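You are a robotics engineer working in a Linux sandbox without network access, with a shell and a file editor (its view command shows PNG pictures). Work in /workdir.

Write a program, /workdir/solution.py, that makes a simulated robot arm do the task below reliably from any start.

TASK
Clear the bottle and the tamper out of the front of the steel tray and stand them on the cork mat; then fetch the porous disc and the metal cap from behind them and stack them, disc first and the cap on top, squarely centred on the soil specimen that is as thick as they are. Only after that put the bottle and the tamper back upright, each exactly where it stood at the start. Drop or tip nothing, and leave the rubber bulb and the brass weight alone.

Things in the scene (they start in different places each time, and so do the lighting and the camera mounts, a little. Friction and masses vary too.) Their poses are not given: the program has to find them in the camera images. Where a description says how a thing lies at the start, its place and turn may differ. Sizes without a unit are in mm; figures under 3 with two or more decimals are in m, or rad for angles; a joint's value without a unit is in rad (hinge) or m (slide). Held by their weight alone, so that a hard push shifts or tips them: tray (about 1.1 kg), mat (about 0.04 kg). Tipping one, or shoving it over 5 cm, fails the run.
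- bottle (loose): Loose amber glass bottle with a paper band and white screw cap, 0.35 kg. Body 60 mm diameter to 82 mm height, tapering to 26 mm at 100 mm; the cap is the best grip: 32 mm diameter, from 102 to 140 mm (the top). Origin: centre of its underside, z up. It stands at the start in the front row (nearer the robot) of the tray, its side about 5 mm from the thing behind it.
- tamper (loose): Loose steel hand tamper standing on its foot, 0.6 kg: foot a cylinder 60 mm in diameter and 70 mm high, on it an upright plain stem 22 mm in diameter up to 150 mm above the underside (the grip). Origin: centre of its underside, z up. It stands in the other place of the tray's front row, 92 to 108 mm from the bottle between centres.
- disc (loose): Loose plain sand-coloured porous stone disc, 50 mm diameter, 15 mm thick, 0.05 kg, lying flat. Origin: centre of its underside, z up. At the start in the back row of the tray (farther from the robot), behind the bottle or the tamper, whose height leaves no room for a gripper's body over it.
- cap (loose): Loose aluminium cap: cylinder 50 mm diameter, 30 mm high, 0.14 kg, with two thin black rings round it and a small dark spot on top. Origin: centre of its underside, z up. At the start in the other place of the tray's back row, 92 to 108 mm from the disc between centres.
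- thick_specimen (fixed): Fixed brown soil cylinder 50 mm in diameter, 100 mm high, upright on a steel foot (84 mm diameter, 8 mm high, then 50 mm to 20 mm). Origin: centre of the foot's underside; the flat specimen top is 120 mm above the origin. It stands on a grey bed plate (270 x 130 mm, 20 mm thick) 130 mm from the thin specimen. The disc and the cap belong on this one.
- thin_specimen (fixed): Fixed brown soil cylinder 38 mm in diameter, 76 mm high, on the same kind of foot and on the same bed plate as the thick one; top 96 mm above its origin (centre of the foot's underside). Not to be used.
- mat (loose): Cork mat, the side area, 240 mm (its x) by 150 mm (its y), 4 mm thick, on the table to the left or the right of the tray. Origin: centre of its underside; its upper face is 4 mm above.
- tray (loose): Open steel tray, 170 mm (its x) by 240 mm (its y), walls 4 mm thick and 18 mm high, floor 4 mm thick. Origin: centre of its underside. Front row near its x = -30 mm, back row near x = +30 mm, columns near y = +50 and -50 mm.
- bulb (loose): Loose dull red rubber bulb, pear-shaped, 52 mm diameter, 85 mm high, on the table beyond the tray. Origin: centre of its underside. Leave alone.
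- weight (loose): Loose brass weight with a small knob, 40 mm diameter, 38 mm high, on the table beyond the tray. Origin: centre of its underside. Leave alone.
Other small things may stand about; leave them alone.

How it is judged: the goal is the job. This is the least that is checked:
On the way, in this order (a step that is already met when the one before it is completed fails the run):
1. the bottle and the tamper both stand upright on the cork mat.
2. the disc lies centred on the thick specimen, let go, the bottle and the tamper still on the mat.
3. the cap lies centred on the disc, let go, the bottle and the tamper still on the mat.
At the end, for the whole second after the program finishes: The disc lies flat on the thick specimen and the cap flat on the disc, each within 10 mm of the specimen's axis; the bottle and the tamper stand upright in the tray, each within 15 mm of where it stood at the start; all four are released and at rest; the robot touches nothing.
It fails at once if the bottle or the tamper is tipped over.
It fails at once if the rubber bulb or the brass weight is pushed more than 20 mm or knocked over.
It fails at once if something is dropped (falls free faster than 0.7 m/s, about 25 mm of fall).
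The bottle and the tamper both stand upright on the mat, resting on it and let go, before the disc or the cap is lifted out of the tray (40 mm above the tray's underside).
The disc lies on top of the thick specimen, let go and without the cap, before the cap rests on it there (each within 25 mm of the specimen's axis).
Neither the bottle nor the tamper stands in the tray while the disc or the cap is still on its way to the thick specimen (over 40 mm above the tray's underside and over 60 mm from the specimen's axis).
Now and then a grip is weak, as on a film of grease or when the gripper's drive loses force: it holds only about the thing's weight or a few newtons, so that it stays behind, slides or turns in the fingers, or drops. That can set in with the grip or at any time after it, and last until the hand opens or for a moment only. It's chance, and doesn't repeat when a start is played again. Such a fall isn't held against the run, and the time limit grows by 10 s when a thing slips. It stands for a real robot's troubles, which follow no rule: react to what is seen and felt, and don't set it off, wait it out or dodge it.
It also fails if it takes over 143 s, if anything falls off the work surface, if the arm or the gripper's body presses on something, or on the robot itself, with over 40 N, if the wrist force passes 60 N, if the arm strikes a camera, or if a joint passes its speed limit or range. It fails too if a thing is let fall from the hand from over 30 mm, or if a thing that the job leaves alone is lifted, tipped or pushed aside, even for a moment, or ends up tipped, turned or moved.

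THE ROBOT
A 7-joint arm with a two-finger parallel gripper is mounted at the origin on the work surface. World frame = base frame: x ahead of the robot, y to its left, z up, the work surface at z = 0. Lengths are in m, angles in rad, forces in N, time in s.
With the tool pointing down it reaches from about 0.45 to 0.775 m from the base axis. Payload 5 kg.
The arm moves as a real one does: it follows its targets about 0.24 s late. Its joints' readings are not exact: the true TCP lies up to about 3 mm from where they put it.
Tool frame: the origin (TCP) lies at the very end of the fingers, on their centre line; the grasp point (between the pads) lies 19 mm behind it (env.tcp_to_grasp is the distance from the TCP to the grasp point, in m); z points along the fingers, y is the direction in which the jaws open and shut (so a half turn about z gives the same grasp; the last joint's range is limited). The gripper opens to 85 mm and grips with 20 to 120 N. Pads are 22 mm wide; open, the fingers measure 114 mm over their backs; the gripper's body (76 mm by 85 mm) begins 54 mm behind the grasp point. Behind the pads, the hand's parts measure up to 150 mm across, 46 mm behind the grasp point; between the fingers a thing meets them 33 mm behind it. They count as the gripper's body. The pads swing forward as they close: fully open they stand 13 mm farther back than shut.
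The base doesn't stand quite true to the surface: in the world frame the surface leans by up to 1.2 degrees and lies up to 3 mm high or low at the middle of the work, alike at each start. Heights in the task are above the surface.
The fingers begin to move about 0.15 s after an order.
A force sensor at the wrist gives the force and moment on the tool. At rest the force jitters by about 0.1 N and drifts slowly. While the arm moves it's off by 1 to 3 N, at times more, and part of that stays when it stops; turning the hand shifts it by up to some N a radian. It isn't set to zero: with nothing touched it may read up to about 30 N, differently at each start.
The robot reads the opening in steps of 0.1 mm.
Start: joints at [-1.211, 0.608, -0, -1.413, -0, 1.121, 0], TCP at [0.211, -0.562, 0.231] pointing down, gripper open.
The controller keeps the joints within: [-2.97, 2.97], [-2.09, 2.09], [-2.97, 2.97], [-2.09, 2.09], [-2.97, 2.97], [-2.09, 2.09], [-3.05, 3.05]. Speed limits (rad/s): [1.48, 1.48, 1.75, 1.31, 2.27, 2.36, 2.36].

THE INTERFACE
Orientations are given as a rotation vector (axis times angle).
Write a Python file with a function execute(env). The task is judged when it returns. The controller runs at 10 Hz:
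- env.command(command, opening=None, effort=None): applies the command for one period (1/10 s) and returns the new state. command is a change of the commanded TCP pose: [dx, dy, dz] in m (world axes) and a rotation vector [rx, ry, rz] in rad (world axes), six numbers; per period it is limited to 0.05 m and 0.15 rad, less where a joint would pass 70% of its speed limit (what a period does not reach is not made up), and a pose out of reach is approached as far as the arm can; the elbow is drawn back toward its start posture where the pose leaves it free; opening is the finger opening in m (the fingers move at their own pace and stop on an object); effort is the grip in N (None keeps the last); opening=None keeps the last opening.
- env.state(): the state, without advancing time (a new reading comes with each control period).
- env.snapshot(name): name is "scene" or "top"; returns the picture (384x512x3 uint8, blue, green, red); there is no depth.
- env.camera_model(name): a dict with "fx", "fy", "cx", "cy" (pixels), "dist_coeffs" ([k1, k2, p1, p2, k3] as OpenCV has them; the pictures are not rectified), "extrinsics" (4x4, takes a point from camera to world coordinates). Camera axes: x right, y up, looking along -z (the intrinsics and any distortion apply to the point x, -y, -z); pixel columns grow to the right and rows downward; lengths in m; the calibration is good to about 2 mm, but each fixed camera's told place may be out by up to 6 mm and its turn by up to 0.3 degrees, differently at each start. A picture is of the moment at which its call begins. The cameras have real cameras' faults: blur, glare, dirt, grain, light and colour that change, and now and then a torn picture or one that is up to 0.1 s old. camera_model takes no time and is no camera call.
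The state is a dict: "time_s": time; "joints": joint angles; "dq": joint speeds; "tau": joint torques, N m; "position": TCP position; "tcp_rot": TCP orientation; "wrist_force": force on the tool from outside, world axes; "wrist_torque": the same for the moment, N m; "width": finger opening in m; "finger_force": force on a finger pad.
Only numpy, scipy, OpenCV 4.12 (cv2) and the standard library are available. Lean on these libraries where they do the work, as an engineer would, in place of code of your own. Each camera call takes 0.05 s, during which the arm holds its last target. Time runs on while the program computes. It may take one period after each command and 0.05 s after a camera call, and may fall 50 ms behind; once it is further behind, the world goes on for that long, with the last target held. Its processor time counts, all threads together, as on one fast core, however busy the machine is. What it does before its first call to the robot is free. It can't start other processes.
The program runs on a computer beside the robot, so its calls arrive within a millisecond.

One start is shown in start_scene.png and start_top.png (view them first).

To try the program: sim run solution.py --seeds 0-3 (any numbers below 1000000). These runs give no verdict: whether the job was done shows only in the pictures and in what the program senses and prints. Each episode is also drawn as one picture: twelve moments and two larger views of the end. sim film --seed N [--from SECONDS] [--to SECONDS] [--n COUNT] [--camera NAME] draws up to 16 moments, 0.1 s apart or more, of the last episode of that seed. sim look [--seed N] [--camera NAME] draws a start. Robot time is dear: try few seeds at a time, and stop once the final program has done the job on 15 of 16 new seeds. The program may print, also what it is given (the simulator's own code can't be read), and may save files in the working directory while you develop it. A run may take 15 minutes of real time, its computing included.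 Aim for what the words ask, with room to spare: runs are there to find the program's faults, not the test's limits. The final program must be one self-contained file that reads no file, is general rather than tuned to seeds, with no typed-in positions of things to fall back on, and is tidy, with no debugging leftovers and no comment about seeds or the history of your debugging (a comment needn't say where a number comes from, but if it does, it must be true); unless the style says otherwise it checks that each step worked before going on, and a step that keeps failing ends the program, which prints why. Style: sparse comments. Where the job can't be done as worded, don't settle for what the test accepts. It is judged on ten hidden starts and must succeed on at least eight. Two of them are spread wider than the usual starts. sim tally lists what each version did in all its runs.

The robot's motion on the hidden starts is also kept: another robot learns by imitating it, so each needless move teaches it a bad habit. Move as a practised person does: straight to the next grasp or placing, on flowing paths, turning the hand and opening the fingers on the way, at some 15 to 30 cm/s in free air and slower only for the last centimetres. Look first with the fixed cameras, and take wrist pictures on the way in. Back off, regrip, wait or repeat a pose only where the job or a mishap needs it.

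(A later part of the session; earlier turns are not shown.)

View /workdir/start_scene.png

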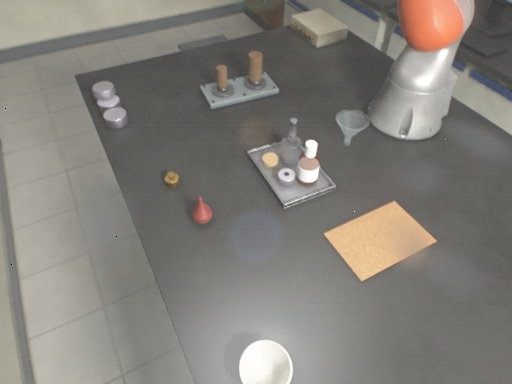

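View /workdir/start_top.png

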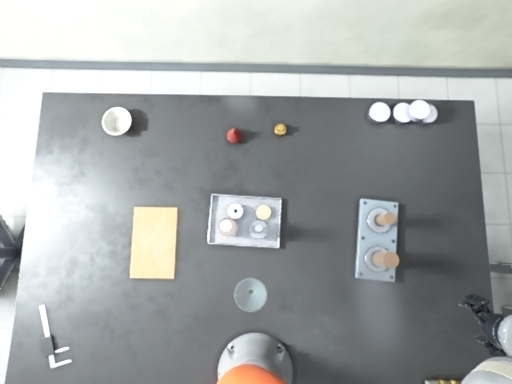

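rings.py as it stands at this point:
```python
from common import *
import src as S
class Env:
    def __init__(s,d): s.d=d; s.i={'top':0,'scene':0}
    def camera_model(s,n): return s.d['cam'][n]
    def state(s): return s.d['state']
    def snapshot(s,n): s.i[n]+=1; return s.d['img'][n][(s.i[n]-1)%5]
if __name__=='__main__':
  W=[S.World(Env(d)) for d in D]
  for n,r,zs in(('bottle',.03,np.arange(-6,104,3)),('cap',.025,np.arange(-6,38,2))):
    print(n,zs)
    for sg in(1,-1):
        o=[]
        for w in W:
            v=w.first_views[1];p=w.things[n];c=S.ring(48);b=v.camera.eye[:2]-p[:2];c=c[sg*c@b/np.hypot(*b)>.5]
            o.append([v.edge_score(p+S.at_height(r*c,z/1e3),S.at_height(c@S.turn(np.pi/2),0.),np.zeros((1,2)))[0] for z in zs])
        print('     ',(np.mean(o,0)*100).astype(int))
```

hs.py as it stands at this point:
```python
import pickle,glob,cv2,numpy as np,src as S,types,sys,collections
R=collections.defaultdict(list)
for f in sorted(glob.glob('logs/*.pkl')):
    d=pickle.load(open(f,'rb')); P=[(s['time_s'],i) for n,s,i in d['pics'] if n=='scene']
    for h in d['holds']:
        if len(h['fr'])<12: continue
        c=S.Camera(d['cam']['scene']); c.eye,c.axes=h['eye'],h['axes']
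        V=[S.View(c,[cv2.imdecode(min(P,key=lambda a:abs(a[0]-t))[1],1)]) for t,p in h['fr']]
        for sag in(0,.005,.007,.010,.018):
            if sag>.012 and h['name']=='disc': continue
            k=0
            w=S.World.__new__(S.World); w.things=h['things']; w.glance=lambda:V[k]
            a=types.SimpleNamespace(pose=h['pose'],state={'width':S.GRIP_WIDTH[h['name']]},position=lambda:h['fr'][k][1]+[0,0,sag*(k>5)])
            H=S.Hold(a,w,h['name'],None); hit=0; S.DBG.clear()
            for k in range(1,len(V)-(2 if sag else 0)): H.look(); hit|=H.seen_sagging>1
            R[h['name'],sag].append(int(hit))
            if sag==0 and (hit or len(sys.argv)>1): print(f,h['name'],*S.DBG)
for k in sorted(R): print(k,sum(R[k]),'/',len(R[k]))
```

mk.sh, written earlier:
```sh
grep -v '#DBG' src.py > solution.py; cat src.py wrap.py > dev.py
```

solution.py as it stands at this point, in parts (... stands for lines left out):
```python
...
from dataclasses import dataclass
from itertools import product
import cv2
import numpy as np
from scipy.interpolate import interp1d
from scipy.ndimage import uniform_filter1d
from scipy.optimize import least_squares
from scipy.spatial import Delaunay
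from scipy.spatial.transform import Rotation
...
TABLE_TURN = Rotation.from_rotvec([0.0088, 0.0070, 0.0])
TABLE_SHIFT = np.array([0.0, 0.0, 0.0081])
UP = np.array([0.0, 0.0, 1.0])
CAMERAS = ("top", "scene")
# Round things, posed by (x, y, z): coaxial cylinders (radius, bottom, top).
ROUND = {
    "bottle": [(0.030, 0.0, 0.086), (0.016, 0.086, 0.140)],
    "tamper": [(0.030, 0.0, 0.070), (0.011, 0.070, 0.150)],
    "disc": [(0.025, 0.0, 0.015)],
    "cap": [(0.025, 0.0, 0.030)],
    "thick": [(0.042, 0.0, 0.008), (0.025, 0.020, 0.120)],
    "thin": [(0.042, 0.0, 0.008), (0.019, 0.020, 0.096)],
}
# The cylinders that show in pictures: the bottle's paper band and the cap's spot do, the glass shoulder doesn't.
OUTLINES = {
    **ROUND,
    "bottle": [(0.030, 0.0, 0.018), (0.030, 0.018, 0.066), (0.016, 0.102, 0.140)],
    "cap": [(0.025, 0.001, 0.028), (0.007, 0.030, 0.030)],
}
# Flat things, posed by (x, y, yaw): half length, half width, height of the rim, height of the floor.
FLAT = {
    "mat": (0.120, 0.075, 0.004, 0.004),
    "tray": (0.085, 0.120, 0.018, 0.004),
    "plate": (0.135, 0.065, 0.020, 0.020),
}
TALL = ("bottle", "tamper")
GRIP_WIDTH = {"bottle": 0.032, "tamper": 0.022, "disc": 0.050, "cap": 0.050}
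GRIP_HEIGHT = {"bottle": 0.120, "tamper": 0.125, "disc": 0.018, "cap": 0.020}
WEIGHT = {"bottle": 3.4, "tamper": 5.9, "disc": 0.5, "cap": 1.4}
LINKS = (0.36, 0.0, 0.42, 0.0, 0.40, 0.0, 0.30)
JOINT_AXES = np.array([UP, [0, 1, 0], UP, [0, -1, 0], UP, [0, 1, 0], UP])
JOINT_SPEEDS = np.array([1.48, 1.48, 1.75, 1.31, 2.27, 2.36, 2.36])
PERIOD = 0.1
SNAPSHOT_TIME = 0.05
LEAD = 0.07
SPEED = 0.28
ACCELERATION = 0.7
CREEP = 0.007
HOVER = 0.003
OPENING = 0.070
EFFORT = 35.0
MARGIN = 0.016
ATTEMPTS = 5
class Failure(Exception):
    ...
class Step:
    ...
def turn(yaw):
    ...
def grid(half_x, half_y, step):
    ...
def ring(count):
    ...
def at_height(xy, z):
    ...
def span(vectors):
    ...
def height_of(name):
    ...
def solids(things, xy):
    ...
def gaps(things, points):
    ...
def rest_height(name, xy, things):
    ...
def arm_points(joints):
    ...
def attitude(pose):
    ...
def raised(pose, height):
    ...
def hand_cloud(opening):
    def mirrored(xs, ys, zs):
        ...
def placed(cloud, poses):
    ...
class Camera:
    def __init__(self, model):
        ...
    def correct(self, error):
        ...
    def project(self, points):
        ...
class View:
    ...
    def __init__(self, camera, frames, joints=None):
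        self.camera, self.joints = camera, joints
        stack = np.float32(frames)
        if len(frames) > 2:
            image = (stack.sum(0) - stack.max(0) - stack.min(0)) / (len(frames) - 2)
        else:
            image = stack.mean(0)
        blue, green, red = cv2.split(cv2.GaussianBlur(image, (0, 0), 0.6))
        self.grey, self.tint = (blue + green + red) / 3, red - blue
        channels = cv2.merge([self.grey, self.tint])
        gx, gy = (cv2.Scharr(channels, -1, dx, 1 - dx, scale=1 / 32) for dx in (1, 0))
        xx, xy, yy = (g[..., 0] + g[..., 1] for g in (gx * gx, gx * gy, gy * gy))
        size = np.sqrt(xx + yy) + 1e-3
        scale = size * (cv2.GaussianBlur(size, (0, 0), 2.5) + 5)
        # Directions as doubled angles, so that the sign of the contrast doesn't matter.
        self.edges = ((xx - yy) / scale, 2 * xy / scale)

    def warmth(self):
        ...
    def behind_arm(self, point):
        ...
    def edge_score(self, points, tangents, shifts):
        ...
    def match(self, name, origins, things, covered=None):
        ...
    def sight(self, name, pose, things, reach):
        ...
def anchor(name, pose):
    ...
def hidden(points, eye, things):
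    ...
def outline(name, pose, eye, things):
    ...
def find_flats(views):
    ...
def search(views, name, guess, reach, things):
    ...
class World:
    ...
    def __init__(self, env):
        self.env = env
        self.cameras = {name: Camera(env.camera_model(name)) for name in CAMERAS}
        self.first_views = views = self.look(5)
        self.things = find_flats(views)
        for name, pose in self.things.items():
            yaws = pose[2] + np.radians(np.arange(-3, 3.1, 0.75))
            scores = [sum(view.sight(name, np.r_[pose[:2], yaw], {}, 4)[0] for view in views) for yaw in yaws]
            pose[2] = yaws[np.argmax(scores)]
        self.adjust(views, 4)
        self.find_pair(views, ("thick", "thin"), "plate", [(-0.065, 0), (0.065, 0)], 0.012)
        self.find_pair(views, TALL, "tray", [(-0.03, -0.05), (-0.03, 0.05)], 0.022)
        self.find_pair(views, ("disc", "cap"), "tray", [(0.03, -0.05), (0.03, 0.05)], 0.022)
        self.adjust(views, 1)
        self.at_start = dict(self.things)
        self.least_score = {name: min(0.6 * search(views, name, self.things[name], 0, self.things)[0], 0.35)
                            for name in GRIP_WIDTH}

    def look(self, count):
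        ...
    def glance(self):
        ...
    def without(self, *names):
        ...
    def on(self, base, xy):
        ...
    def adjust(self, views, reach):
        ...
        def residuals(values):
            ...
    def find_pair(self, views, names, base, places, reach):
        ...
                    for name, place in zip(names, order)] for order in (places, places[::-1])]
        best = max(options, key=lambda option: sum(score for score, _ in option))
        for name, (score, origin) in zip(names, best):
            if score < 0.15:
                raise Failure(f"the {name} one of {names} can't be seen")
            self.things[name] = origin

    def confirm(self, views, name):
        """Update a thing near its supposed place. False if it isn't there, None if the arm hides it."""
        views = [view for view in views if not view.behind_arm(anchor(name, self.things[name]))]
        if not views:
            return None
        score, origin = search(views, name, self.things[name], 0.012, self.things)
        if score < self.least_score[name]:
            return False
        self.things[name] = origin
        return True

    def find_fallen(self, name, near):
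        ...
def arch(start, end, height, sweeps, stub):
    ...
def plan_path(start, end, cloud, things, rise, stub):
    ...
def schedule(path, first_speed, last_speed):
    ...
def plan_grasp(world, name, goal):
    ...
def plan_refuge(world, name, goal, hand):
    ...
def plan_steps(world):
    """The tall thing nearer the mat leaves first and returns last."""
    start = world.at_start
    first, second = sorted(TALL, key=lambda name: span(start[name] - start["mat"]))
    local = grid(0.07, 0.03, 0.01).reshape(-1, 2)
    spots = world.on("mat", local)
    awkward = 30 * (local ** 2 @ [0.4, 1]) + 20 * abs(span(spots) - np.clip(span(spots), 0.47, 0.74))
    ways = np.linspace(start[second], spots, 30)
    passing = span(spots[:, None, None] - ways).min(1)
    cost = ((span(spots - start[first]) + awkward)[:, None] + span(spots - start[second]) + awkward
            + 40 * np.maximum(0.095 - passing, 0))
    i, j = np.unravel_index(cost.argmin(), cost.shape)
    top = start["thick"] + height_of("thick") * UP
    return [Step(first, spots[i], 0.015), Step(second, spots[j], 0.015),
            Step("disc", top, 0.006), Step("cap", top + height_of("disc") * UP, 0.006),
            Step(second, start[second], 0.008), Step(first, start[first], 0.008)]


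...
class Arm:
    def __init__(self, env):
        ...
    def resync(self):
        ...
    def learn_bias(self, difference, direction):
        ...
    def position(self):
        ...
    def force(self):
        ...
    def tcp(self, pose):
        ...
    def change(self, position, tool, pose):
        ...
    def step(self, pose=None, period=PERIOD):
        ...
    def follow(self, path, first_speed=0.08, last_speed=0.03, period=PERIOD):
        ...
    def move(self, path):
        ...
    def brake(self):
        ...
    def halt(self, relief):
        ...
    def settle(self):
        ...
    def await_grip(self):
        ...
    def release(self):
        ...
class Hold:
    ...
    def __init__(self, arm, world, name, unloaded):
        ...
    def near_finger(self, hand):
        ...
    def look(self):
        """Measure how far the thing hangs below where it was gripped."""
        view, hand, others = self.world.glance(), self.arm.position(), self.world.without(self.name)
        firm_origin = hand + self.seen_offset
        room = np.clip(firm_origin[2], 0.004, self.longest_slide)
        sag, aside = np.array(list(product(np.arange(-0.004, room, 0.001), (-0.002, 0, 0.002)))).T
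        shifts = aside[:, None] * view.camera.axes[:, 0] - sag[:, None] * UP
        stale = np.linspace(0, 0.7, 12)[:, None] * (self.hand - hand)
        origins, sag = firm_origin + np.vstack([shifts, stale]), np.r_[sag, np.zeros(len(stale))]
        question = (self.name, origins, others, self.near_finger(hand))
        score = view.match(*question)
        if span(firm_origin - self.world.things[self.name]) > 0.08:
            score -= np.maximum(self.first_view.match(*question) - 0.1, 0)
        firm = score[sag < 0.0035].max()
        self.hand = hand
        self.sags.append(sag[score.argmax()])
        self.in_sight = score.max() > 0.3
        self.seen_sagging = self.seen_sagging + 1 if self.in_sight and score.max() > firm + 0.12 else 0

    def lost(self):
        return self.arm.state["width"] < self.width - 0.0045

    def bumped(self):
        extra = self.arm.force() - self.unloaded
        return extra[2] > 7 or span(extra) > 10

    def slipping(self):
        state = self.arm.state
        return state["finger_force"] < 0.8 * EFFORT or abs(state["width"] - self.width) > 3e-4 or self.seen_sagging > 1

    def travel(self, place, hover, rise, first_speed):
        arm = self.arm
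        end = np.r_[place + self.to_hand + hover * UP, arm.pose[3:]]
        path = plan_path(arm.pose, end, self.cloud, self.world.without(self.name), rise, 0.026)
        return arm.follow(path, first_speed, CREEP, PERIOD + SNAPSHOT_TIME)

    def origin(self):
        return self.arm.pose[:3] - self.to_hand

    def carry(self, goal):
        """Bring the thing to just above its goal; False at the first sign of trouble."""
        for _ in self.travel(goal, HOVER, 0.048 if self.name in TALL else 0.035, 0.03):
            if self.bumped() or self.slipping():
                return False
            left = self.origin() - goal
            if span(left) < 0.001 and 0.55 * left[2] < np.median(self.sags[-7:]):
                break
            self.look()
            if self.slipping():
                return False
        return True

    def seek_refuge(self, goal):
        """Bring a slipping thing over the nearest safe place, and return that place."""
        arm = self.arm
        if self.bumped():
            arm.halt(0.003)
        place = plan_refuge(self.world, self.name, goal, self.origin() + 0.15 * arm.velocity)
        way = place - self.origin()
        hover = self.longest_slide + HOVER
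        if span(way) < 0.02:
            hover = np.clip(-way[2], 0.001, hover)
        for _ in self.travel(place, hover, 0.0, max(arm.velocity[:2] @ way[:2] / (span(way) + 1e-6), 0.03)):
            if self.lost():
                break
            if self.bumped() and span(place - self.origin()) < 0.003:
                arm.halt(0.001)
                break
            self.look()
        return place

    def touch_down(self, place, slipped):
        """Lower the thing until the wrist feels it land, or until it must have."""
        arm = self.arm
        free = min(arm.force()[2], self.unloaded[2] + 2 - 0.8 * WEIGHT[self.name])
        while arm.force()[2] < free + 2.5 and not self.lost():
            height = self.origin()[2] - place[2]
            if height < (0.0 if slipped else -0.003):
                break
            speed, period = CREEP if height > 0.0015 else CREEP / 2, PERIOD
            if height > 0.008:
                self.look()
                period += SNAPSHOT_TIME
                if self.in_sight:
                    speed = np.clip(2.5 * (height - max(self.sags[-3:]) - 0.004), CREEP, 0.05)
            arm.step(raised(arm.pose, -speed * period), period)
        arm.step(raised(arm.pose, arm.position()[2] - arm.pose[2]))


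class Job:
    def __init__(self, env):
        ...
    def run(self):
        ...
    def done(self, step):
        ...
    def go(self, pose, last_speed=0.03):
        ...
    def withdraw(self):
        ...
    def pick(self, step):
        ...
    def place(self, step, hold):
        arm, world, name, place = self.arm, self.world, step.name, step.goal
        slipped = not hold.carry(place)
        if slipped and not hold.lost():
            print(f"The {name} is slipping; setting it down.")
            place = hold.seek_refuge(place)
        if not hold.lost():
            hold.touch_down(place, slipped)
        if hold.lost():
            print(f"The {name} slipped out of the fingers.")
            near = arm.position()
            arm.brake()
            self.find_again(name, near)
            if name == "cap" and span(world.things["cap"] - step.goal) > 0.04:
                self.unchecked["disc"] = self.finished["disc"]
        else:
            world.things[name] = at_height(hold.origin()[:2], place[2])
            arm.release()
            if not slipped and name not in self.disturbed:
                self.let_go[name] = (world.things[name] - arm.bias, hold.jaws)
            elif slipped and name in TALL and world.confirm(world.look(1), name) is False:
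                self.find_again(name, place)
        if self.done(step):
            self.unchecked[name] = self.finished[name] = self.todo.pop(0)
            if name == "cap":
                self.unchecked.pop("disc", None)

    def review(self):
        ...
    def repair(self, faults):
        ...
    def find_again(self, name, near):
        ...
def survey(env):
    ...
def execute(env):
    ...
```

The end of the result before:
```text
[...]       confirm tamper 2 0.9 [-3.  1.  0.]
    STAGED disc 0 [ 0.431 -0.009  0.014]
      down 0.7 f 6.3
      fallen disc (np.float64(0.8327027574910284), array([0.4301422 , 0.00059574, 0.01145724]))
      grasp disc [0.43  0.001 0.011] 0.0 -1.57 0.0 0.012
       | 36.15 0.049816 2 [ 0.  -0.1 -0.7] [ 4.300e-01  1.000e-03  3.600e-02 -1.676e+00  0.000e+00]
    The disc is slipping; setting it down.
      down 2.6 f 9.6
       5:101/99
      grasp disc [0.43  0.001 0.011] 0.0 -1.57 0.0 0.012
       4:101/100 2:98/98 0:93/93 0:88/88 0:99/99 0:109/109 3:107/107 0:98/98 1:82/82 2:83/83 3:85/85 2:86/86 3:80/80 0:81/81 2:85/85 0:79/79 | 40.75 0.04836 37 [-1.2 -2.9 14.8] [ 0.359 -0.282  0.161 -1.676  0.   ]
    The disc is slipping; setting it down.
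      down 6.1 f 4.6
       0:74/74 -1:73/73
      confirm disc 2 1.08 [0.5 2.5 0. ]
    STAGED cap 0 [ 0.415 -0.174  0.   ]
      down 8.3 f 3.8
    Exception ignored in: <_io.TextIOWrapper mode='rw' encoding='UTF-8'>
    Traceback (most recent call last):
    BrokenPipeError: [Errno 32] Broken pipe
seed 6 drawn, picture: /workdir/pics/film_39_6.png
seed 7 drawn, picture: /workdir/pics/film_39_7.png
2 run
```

```bash
cd /workdir; sim film --seed 1 --from 49.8 --to 51.3 --n 4; ls -la logs; python3 - <<'E'
import cv2,numpy as np
cv2.imwrite('pics/x.png',np.vstack([cv2.imread(f'pics/{f}.png')[675:] for f in('film_37_1','film_39_6','film_39_7')]))
E
```

View /workdir/pics/x.png

```text
picture: /workdir/pics/part_1_1.png
total 78716
drwxr-xr-x 2 agent agent     4096 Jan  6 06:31 .
drwxr-xr-x 5 agent agent     4096 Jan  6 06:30 ..
-rw-r--r-- 1 agent agent 10479247 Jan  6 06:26 02502.pkl
-rw-r--r-- 1 agent agent  9249468 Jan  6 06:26 14502.pkl
-rw-r--r-- 1 agent agent 33131193 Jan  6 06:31 44978.pkl
-rw-r--r-- 1 agent agent 15457582 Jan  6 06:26 50512.pkl
-rw-r--r-- 1 agent agent 12270091 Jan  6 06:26 98719.pkl
```

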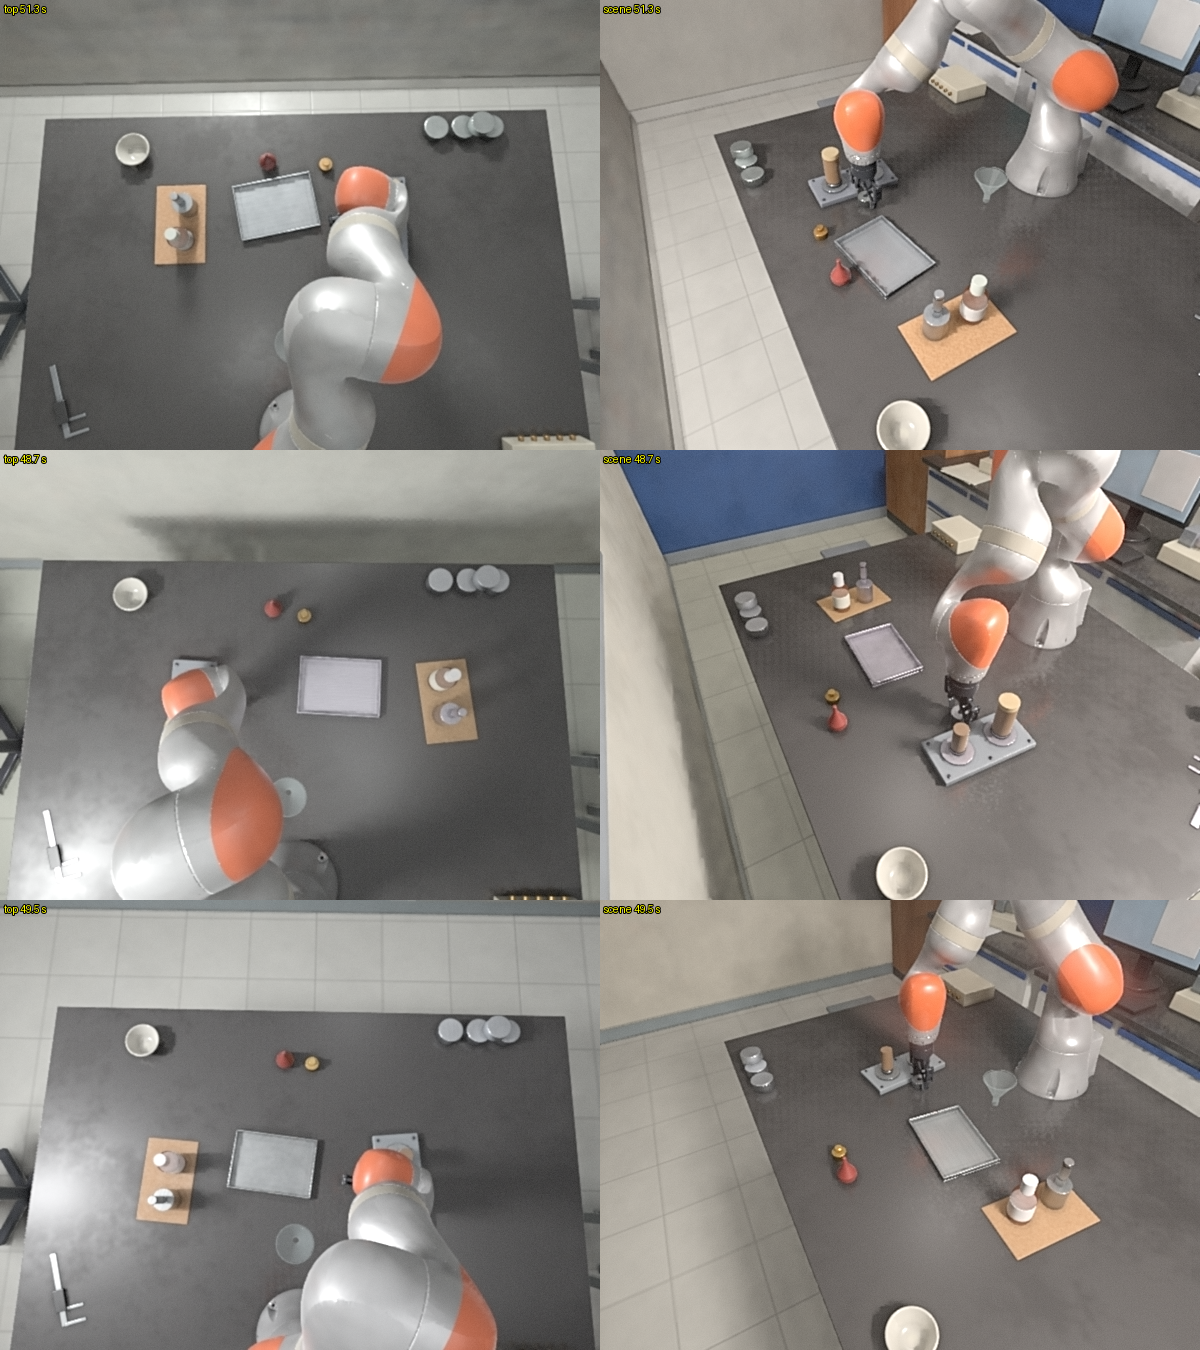

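```bash
cd /workdir; python3 - <<'E'
s=open('src.py').read()
def rep(a,b):
    global s
    assert a in s,a
    s=s.replace(a,b)
rep("(0.019, 0.020, 0.096)],\n","(0.019, 0.020, 0.096)],\n    \"bulb\": [(0.028, 0.0, 0.052), (0.014, 0.052, 0.085)],\n")
rep("self.grey, self.tint = (blue + green + red) / 3, red - blue","self.grey, self.tint, self.redness = (blue + green + red) / 3, red - blue, red + blue - 2 * green")
rep("        self.at_start = dict(self.things)\n","        self.find_bulb(views)\n        self.at_start = dict(self.things)\n")
rep("    def confirm(",'''    def find_bulb(self, views):
        """The reddest spot beyond the tray. Unlike the weight, the bulb is tall enough for the hand to brush."""
        points = self.on("tray", grid(0.17, 0.3, 0.004) + [0.25, 0]) + 0.025 * UP
        spots = []
        for view in views:
            red = cv2.remap(view.redness, np.float32(view.camera.project(points)), None, cv2.INTER_LINEAR)
            spots.append(cv2.GaussianBlur(red, (0, 0), 3) - cv2.GaussianBlur(red, (0, 0), 10))
        spot = np.prod(np.maximum(spots, 0), 0)
        self.things["bulb"] = at_height(points.reshape(-1, 3)[spot.argmax(), :2], 0.0)

    def confirm(''')
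rep("def carry(self, goal):","def carry(self, goal, hover):")
rep("self.travel(goal, HOVER,","self.travel(goal, hover,")
rep("        slipped = not hold.carry(place)\n","""        # A thing picked up after a fall may sit askew in the fingers, and land early.
        slipped = not hold.carry(place, 4 * HOVER if name in self.disturbed else HOVER)
""")
rep("            if height > 0.008:","            if slipped and height > 0.008:")
open('src.py','w').write(s)
E
cat > tv2.py <<'E'
from rings import *
fp=S.World.find_pair; M=[]
def f(s,views,names,base,places,reach):
    o=[sum(S.search(views,n,s.on(base,p),reach,s.things)[0] for n,p in zip(names,od)) for od in(places,places[::-1])]; M.append(o[0]-o[1]); fp(s,views,names,base,places,reach)
S.World.find_pair=f;T=[]
for d in D:
    M.clear(); w=S.World(Env(d)); th=w.things
    loc=lambda n,b:((th[n][:2]-th[b][:2])@S.turn(th[b][2])*1e3).round()
    print(np.round(M,2),*[loc(n,'tray') for n in('bottle','tamper','disc','cap','bulb')],round(S.span(th['thick']-th['thin'])*1e3,1))
    T.append(cv2.getRectSubPix(d['img']['top'][0],(40,40),tuple(w.cameras['top'].project(th['bulb']+[0,0,.03]))))
print([int(t[20,20,2])-int(t[20,20,1]) for t in T])
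E
python3 tv2.py; sh mk.sh; rm logs/44978.pkl; sim run dev.py --seeds 100-107 | grep -v drawn
```

```text
[ 0.53 -0.71  0.88] [-30.  43.] [-27. -56.] [ 31. -49.] [32. 50.] [290. -20.] 129.9
[-0.4  -0.65 -0.97] [-27.  50.] [-25. -46.] [34. 53.] [ 33. -48.] [146.   0.] 128.9
[-0.48 -0.54 -0.96] [-28.  51.] [-27. -42.] [31. 49.] [ 33. -44.] [266. 124.] 128.4
[-0.87 -0.52 -1.01] [-30.  53.] [-29. -44.] [32. 49.] [ 31. -47.] [ 246. -140.] 129.6
[ 0.43  0.64 -0.91] [-32. -51.] [-28.  52.] [30. 46.] [ 33. -51.] [174. 108.] 130.0
[0.5  0.49 1.05] [-29. -52.] [-30.  48.] [ 32. -48.] [29. 46.] [158. 116.] 131.1
[ 0.83 -0.58 -0.88] [-30.  51.] [-30. -37.] [30. 49.] [ 33. -48.] [222. 216.] 130.3
[ 0.43 -0.82  1.16] [-26.  46.] [-28. -54.] [ 29. -64.] [33. 48.] [314.  12.] 128.5
[0.75 0.52 0.7 ] [-30. -51.] [-24.  41.] [ 32. -49.] [33. 51.] [194. -92.] 130.1
[ 0.73  0.67 -1.03] [-27. -48.] [-27.  49.] [33. 46.] [ 33. -48.] [130. 176.] 128.8
[ 0.48 -0.65 -0.94] [-32.  55.] [-30. -48.] [29. 52.] [ 30. -49.] [142. 116.] 131.0
[ 0.58 -0.66 -0.89] [-28.  51.] [-27. -52.] [33. 46.] [ 31. -48.] [338.  72.] 129.8
[0.46 0.63 1.09] [-28. -50.] [-27.  47.] [ 33. -50.] [31. 50.] [258.  76.] 130.4
[ 0.64  0.59 -0.77] [-29. -49.] [-27.  48.] [34. 46.] [ 32. -34.] [258. 100.] 129.8
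[-0.92 -0.67  1.04] [-28.  39.] [-27. -60.] [ 34. -48.] [32. 45.] [318.  84.] 129.8
[ 0.84 -0.57  0.9 ] [-28.  52.] [-29. -43.] [ 29. -48.] [28. 56.] [206.  16.] 129.6
[ 0.68 -0.48  0.91] [-29.  42.] [-29. -47.] [ 33. -66.] [32. 51.] [ 206. -108.] 130.1
[ 0.38  0.56 -0.86] [-29. -53.] [-29.  59.] [31. 55.] [ 31. -44.] [158. 108.] 129.9
[0.62 0.55 1.  ] [-28. -47.] [-26.  48.] [ 33. -47.] [33. 50.] [330.  16.] 131.2
[-0.93 -0.59 -1.03] [-31.  40.] [-30. -46.] [32. 52.] [ 30. -60.] [122. 232.] 129.6
[72, 28, 65, 60, 64, 60, 97, 77, 62, 72, 62, 64, 99, 41, 46, 55, 77, 51, 90, 63]
seed 100: ran (50.49 s, 0.69 s of it while the program computed)
  peaks (forces smoothed over 0.04 s; joint_speed as a share of its limit): {'wrist_N': 14.35, 'joint_speed': 0.44}
  printed:
    log 19490
      down 0.1 f 10.6
      confirm tamper 2 0.92 [-0.5 -3.   0. ]
      down 0.4 f 6.1
      grasp disc [ 0.624 -0.044  0.004] 0.0 -0.79 0.0 0.003
      confirm bottle 1 1.24 [1.5 0.  0. ]
      down 0.4 f 4.4
      confirm disc 2 1.35 [0. 1. 0.]
       1:58/58 8:65/44 18:69/50 | 25.3333 0.048776 36 [-0.3 -0.2 -2.1] [ 0.646  0.065  0.062 -0.183  0.   ]
    The cap is slipping; setting it down.
      down 0.3 f 10.2
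       -1:68/68 -2:66/66 24:66/60 23:58/51 22:44/43 0:42/42 0:45/45 21:52/40 19:52/50 -1:62/62 0:66/66 0:68/68 -1:56/56 19:53/47 -2:68/68 13:47/43
      down 0.4 f 2.8
      confirm cap 2 1.39 [0. 1. 0.]
      down -0.2 f 9.0
      confirm bottle 2 1.06 [-1.5  0.5  0. ]
      down -0.0 f 5.6
      confirm tamper 1 0.76 [0.5 1.5 0. ]
    Done.
seed 101: ran (48.47 s, 0.62 s of it while the program computed)
  peaks (forces smoothed over 0.04 s; joint_speed as a share of its limit): {'wrist_N': 13.55, 'joint_speed': 0.37}
  printed:
    log 90226
      down 0.4 f 6.1
      confirm bottle 2 0.96 [0.  1.5 0. ]
      down -0.0 f 8.7
      confirm tamper 2 1.02 [-1.5  0.   0. ]
       2:62/62 2:58/58 11:76/70 -1:73/73 0:79/79 0:71/71 0:57/57 | 19.5667 0.049608 8 [1.2 1.5 1.3] [ 0.588 -0.038  0.195  0.039  0.   ]
    The disc is slipping; setting it down.
      down 0.5 f 0.5
       1:42/42 -1:51/51 0:76/76 0:69/69 0:69/69 2:70/70 0:65/65 -2:57/57 0:64/64 -1:71/71 -1:72/72 -1:70/70 -1:66/66
      confirm disc 1 1.27 [1. 1. 0.]
       | 26.0667 0.049296 18 [-0.2  0.5 -1.8] [ 0.649 -0.028  0.03   0.039  0.   ]
    The cap is slipping; setting it down.
      down 3.9 f 2.6
       2:73/73
      down -0.2 f 9.6
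      confirm cap 2 1.15 [ 1.  -0.5  0. ]
      down 0.1 f 10.5
      confirm tamper 2 0.52 [0.5 1.5 0. ]
      down -0.2 f 9.5
      confirm bottle 1 1.01 [ 0. -1.  0.]
    Done.
seed 102: ran (44.29 s, 0.64 s of it while the program computed)
  peaks (forces smoothed over 0.04 s; joint_speed as a share of its limit): {'wrist_N': 10.94, 'joint_speed': 0.5}
  printed:
    log 04674
      down 0.5 f 8.9
      confirm bottle 2 0.92 [-1.   0.5  0. ]
      down 0.2 f 5.1
      confirm tamper 2 1.03 [-2.5  0.5  0. ]
      down 0.4 f 2.9
      confirm disc 2 1.15 [1. 2. 0.]
      down 0.4 f 2.8
      confirm cap 2 1.13 [1.5 0.  0. ]
      down 0.0 f 2.5
      confirm tamper 2 0.57 [2.  1.5 0. ]
      down -0.3 f 7.5
      confirm bottle 1 1.16 [ 0.5 -0.5  0. ]
    Done.
seed 103: ran (44.21 s, 0.61 s of it while the program computed)
  peaks (forces smoothed over 0.04 s; joint_speed as a share of its limit): {'wrist_N': 14.74, 'joint_speed': 0.51}
  printed:
    log 61656
      down 0.7 f 7.6
      confirm bottle 2 1.16 [-2.  6.  0.]
      down 0.5 f 3.5
      grasp disc [ 0.512 -0.177  0.004] 0.0 0.0 0.0 0.002
      confirm tamper 1 0.96 [-2.  -0.5  0. ]
      down 0.1 f 7.9
      confirm disc 2 1.18 [-1. -3.  0.]
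      down 0.2 f 8.8
      confirm cap 2 1.37 [-1. -1.  0.]
      down -0.4 f 7.8
      confirm tamper 2 0.66 [1.5 0.5 0. ]
      down -0.4 f 6.7
      confirm bottle 1 1.08 [0.5 1.  0. ]
    Done.
seed 104: ran (44.33 s, 0.62 s of it while the program computed)
  peaks (forces smoothed over 0.04 s; joint_speed as a share of its limit): {'wrist_N': 19.31, 'joint_speed': 0.38}
  printed:
    log 55281
      down 0.2 f 15.9
      confirm bottle 2 1.14 [0.5 4.5 0. ]
      down 0.4 f 9.9
      confirm tamper 1 0.69 [0.5 0.5 0. ]
      down 0.1 f 3.2
      confirm disc 2 1.31 [0. 0. 0.]
      down -0.2 f 11.7
      confirm cap 2 1.46 [0. 0. 0.]
      down -0.3 f 13.3
      confirm tamper 2 0.63 [0.5 1.  0. ]
      down 0.0 f 6.2
      confirm bottle 1 1.09 [-0.5 -0.5  0. ]
    Done.
seed 105: ran (43.75 s, 0.65 s of it while the program computed)
  peaks (forces smoothed over 0.04 s; joint_speed as a share of its limit): {'wrist_N': 12.53, 'joint_speed': 0.39}
  printed:
    log 88888
      down 0.4 f 9.0
      confirm tamper 2 1.0 [-1.  4.  0.]
      down 0.1 f 9.5
      confirm bottle 2 0.93 [1. 1. 0.]
      down 0.2 f 7.8
      confirm disc 1 1.4 [0. 2. 0.]
      down 0.2 f 6.9
      confirm cap 2 1.23 [ 0. -1.  0.]
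      down 0.0 f 8.8
      confirm bottle 2 1.05 [0.  0.5 0. ]
      down -0.3 f 13.0
      confirm tamper 1 0.89 [1.5 1.  0. ]
    Done.
seed 106: ran (45.84 s, 0.59 s of it while the program computed)
  peaks (forces smoothed over 0.04 s; joint_speed as a share of its limit): {'wrist_N': 16.57, 'joint_speed': 0.49}
  printed:
    log 51549
      down 0.4 f 10.0
      confirm tamper 2 0.77 [-1.5  0.5  0. ]
      down 0.2 f 13.8
      confirm bottle 1 1.06 [ 1.  -1.5  0. ]
      down 0.5 f 4.6
      confirm disc 2 1.26 [-1.   0.5  0. ]
      down 0.2 f 9.0
      confirm cap 2 1.55 [-1.5  0.   0. ]
      down 0.0 f 6.8
      confirm bottle 2 1.19 [-1.   0.5  0. ]
      down -0.2 f 4.2
      confirm tamper 1 0.56 [2.  4.5 0. ]
    Done.
seed 107: ran (45.18 s, 0.62 s of it while the program computed)
  peaks (forces smoothed over 0.04 s; joint_speed as a share of its limit): {'wrist_N': 17.5, 'joint_speed': 0.37}
  printed:
    log 58024
      down 0.1 f 11.2
      confirm bottle 2 0.99 [ 1. -1.  0.]
      down 0.3 f 7.5
      confirm tamper 2 0.79 [-1.  1.  0.]
      down -0.1 f 13.5
      confirm disc 1 1.15 [-1.5  0.   0. ]
      down -0.1 f 12.6
      confirm cap 2 1.23 [ 0.5 -1.   0. ]
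      down -0.1 f 6.4
      confirm tamper 2 0.61 [0.5 1.5 0. ]
      down 0.1 f 10.3
      confirm bottle 1 1.07 [-0.5 -0.5  0. ]
    Done.
8 run
```

```bash
cd /workdir; python3 - <<'E'
s=open('src.py').read()
def rep(a,b):
    global s
    assert a in s,a
    s=s.replace(a,b)
rep(" > 3e-4 or self.seen_sagging > 1"," > 0.0003")
rep("def slipping(self)","def loose(self)")
rep("self.bumped() or self.slipping()","self.bumped() or self.loose()")
rep("""            if self.slipping():
""","""            # The fingers half hide the disc and the cap: their pictures count only where a slide matters most.
            if self.seen_sagging > 1 and (self.name in TALL or span(left) < 0.08):
""")
rep("self.sags.append(sag[score.argmax()])","self.sags.append(sag[np.argmax(score - 5 * abs(sag))])")
rep("min(0.6 * search","min(0.4 * search")
rep("0.008), Step(first, start[first], 0.008)","0.010), Step(first, start[first], 0.010)")
open('src.py','w').write(s)
E
python3 hs.py; python3 - <<'E'
import pickle,numpy as np,cv2
im=np.full((1000,1800,3),255,'u1')
for k,t in enumerate(('90226','61656')):
    L=pickle.load(open(f'/workdir/logs/{t}.pkl','rb'))['log']; T=np.array([s['time_s'] for c,o,s in L]);P=np.array([s['position'] for c,o,s in L]);W=np.array([s['width'] for c,o,s in L])
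    v=np.r_[0,np.linalg.norm(np.diff(P,axis=0),axis=1)/np.diff(T)];print(v.max())
    for y,c in((v,(0,0,255)),(P[:,2],(255,0,0)),(W,(0,150,0)),(0*v,(0,0,0)),(0*v+.3,(200,200,200))): cv2.polylines(im,[np.int32(np.c_[T*36,280+k*290-y*800])],0,c)
    cv2.polylines(im,[np.int32(np.c_[300+k*850-P[:,1]*1000,950-P[:,2]*1000])],0,(0,0,0))
cv2.imwrite('/workdir/pics/x.png',im)
E
```

View /workdir/pics/x.png

```text
logs/19490.pkl cap 1:58/58 8:82/46 17:68/53 -2:66/66 -2:61/61 24:58/57 24:53/41 24:53/41 0:39/39 -1:42/42 23:48/38 19:53/46 -1:57/57 -2:62/62 0:65/65 -2:51/51 19:43/41 13:65/56 13:52/21
('bottle', 0) 0 / 24
('bottle', 0.005) 15 / 24
('bottle', 0.007) 24 / 24
('bottle', 0.01) 24 / 24
('bottle', 0.018) 24 / 24
('cap', 0) 1 / 13
('cap', 0.005) 5 / 13
('cap', 0.007) 8 / 13
('cap', 0.01) 11 / 13
('cap', 0.018) 12 / 13
('disc', 0) 0 / 13
('disc', 0.005) 2 / 13
('disc', 0.007) 6 / 13
('disc', 0.01) 10 / 13
('tamper', 0) 0 / 24
('tamper', 0.005) 1 / 24
('tamper', 0.007) 9 / 24
('tamper', 0.01) 21 / 24
('tamper', 0.018) 24 / 24
0.3287455545005473
0.2836691451121097
```

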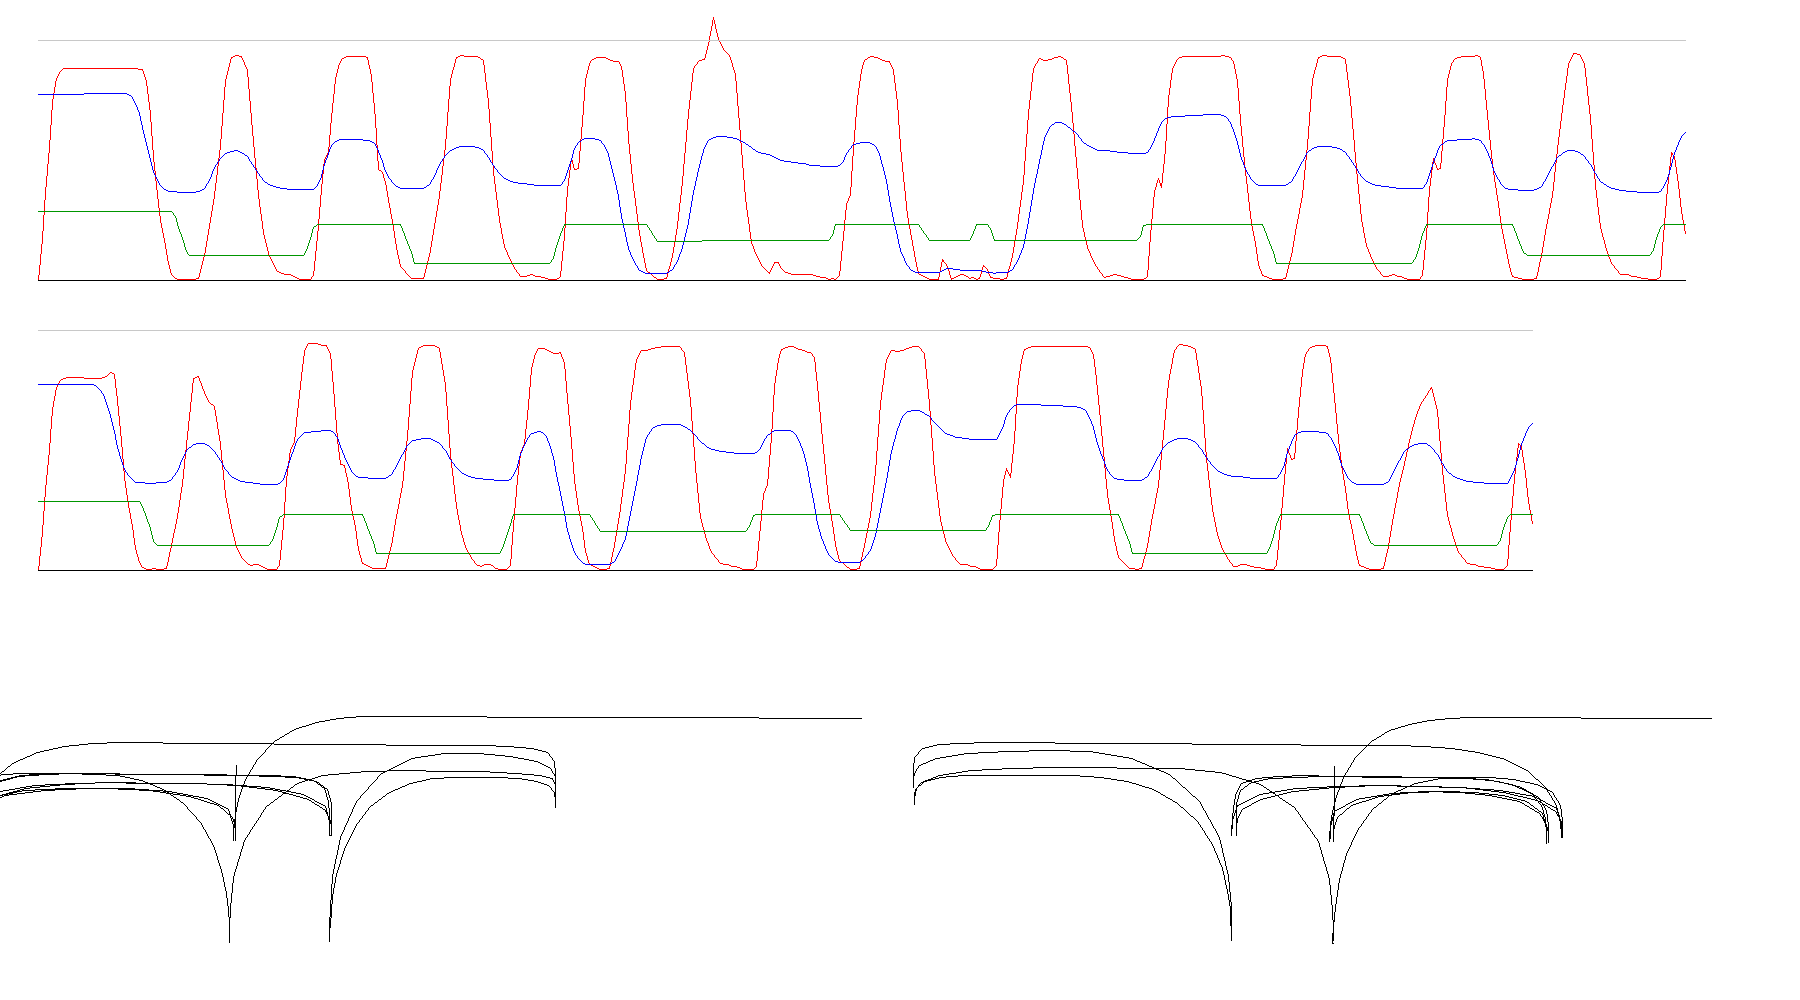

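```bash
cd /workdir; python3 - <<'E'
s=open('src.py').read()
def rep(a,b):
    global s
    assert a in s,a
    s=s.replace(a,b)
rep("def travel(self, place, hover, rise, first_speed):","def travel(self, place, hover, rise):")
rep("""rise, 0.026)
        return arm.follow(path, first_speed,""","""rise, 0.6 * rise)
        chords = path[:, :3] - path[0, :3]
        lengths = np.linalg.norm(chords, axis=1) + 1e-9
        speed = (chords @ arm.velocity / lengths)[np.argmax(lengths > 0.02)]
        return arm.follow(path, max(speed, 0.03),""")
rep("else 0.035, 0.03):","else 0.035):")
rep("        for _ in self.travel(place, hover, 0.0, max(arm.velocity[:2] @ way[:2] / (span(way) + 1e-6), 0.03)):","        self.look()\n        for _ in self.travel(place, hover, 0.0):")
open('src.py','w').write(s)
E
cat > inj.py <<'E'

used=set(); _lost=Hold.lost; _loose=Hold.loose; _hinit=Hold.__init__
def lost(s):
    if s.name in('cap','bottle') and s.name not in used and s.origin()[2]>.008: used.add(s.name); s.fake=True
    return getattr(s,'fake',False) or _lost(s)
def loose(s):
    if s.name=='cap' and 'c2' not in used and span(s.origin()-s.world.things['cap'])>.05: used.add('c2'); return True
    return s.lost() or _loose(s)
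def hinit(s,*a):
    _hinit(s,*a)
    if s.name=='disc' and 'disc' not in used: used.add('disc'); s.to_hand=s.to_hand+[.008,0,0]
Hold.lost,Hold.loose,Hold.__init__=lost,loose,hinit
E
cat > tp.py <<'E'
from rings import *
import collections,io,contextlib,time
rng=np.random.default_rng(0);C=collections.Counter();tm=0
for d in D[:10]:
    w=S.World(Env(d)); st=S.plan_steps(w)
    for s in st[:2]: w.things[s.name]=s.goal
    for k in range(20):
        xy=(w.at_start['disc']+rng.uniform(0,1.1)*(st[2].goal-w.at_start['disc']))[:2]+rng.normal(0,.03,2)
        if min(S.span(xy-w.things[n][:2]) for n in('thick','thin','cap'))<.05: continue
        w.things['disc']=S.at_height(xy,S.rest_height('disc',xy,w.without('disc'))); t=time.time()
        try:
            with contextlib.redirect_stdout(io.StringIO()): g=S.plan_grasp(w,'disc',st[2].goal)
            S.plan_path(np.r_[xy+.04,.24,0,0],g,S.hand_cloud(.07),w.things,0,.012)
            th=g[:3]-w.things['disc'];cl=np.vstack([S.hand_cloud(.049),S.attitude(g).inv().apply(S.at_height(.025*S.ring(20),0.)-th)])
            S.plan_path(g,np.r_[st[2].goal+th+[0,0,.012],g[3:]],cl,w.without('disc'),.035,.021);C['ok']+=1
        except S.Failure as e: C[str(e)]+=1; print(e,[round(S.span(xy-w.things[n][:2]),3) for n in('thick','thin','cap')],g[3:])
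        tm=max(tm,time.time()-t)
print(C,tm)
E
python3 tp.py; sh mk.sh; cat src.py inj.py > devi.py; sim run devi.py --seeds 12-13
```

```text
Counter({'ok': 151}) 0.023434877395629883
seed 12: ran (69.48 s, 0.98 s of it while the program computed)
  peaks (forces smoothed over 0.04 s; joint_speed as a share of its limit): {'wrist_N': 15.07, 'joint_speed': 0.5}
  printed:
       | 5.7 0.030992 35 [ 0.2  0.3 -4.9] [ 0.625  0.117  0.13  -0.131  0.   ]
    The bottle slipped out of the fingers.
      fallen bottle (np.float64(0.8871622380033847), array([0.6262924 , 0.12318854, 0.004     ]))
      down 0.5 f 4.8
      confirm bottle 2 1.15 [0.5 4.5 0. ]
      down 0.3 f 6.8
      confirm tamper 2 1.0 [1.5 6.  0. ]
      down -0.1 f 10.8
      confirm disc 1 0.86 [ 9. -1.  0.]
    The disc isn't where it was put; placing it again.
      down 0.3 f 11.2
      confirm disc 1 0.77 [0.5 1.  0. ]
       | 37.0083 0.048776 36 [-0.  -0.1 -1.6] [ 0.673  0.006  0.03  -0.131  0.   ]
    The cap slipped out of the fingers.
      fallen cap (np.float64(0.8423254182423652), array([0.67233917, 0.00462547, 0.004     ]))
      confirm disc 1 0.77 [0. 0. 0.]
       -1:56/56 3:38/38 18:51/43 -2:90/90 -1:111/111 2:92/92 | 41.4833 0.048776 36 [ 1.2 -0.  -0.1] [ 0.642 -0.046  0.206 -0.131  0.   ]
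    The cap is slipping; setting it down.
      down 0.5 f 0.3
       0:61/61 1:98/98 -2:110/110 -1:100/100 -2:89/89 -3:74/74 24:19/11 -3:97/97 -2:122/122 -1:97/97 -1:87/87 -1:74/74 24:68/66 24:62/54 24:71/69 19:52/38 19:65/57 17:46/31 16:39/21 15:45/39 -1:55/55 -1:48/48
      down -0.1 f 3.4
      confirm cap 2 1.24 [ 0.5 -1.5  0. ]
      down 0.1 f 10.9
      confirm tamper 2 0.41 [-0.5  0.   0. ]
      down -0.2 f 4.1
      confirm bottle 1 1.17 [0. 1. 0.]
    Done.
seed 13: ran (72.51 s, 1.11 s of it while the program computed)
  peaks (forces smoothed over 0.04 s; joint_speed as a share of its limit): {'wrist_N': 15.07, 'joint_speed': 0.4}
  printed:
      down 0.3 f 6.6
      confirm tamper 2 1.12 [-0.5  3.   0. ]
       | 11.6833 0.030992 35 [-0.3 -0.5 -4.6] [ 0.502 -0.015  0.13  -0.092  0.   ]
    The bottle slipped out of the fingers.
      fallen bottle (np.float64(0.8600985836957972), array([ 0.50128357, -0.01820045,  0.004     ]))
      down 0.2 f 3.2
      grasp disc [0.573 0.071 0.004] 0.0 0.52 0.0 0.003
      confirm bottle 2 1.03 [0. 1. 0.]
      down 0.3 f 11.7
      confirm disc 1 1.37 [ 8.  -1.5  0. ]
    The disc isn't where it was put; placing it again.
      down 0.4 f 3.5
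      confirm disc 1 1.27 [0.  1.5 0. ]
       | 39.1 0.049608 9 [ 0.4 -0.  -0.8] [ 0.563 -0.008  0.03  -0.092  0.   ]
    The cap slipped out of the fingers.
      fallen cap (np.float64(0.7467642554210862), array([ 0.56304316, -0.00609783,  0.004     ]))
      grasp cap [ 0.563 -0.006  0.004] 0.0 0.0 0.0 0.001
      confirm disc 1 1.28 [0. 0. 0.]
       -1:66/66 1:84/84 1:68/68 0:88/88 0:105/105 1:87/87 | 43.7083 0.048776 36 [ 0.3  2.  -1.1] [ 0.542 -0.069  0.202 -0.092  0.   ]
    The cap is slipping; setting it down.
      down 0.5 f -0.3
       2:77/77 2:68/68 0:38/38 0:63/63 -2:72/72 -3:68/68 -3:80/80 -3:107/107 -2:94/94 -1:101/101 -1:86/86 -1:88/88 -1:94/94 -1:100/100 0:89/89 0:87/87 19:63/63 4:78/78
      grasp cap [ 0.563 -0.006  0.004] 0.0 0.0 0.0 0.001
      down 0.2 f 11.5
      confirm cap 2 1.13 [0. 0. 0.]
      down 0.0 f 11.6
      confirm bottle 2 1.11 [1.5 0.5 0. ]
      down -0.3 f 13.0
      confirm tamper 1 0.9 [0. 2. 0.]
    Done.
seed 12 drawn, picture: /workdir/pics/film_49_12.png
seed 13 drawn, picture: /workdir/pics/film_49_13.png
2 run
```

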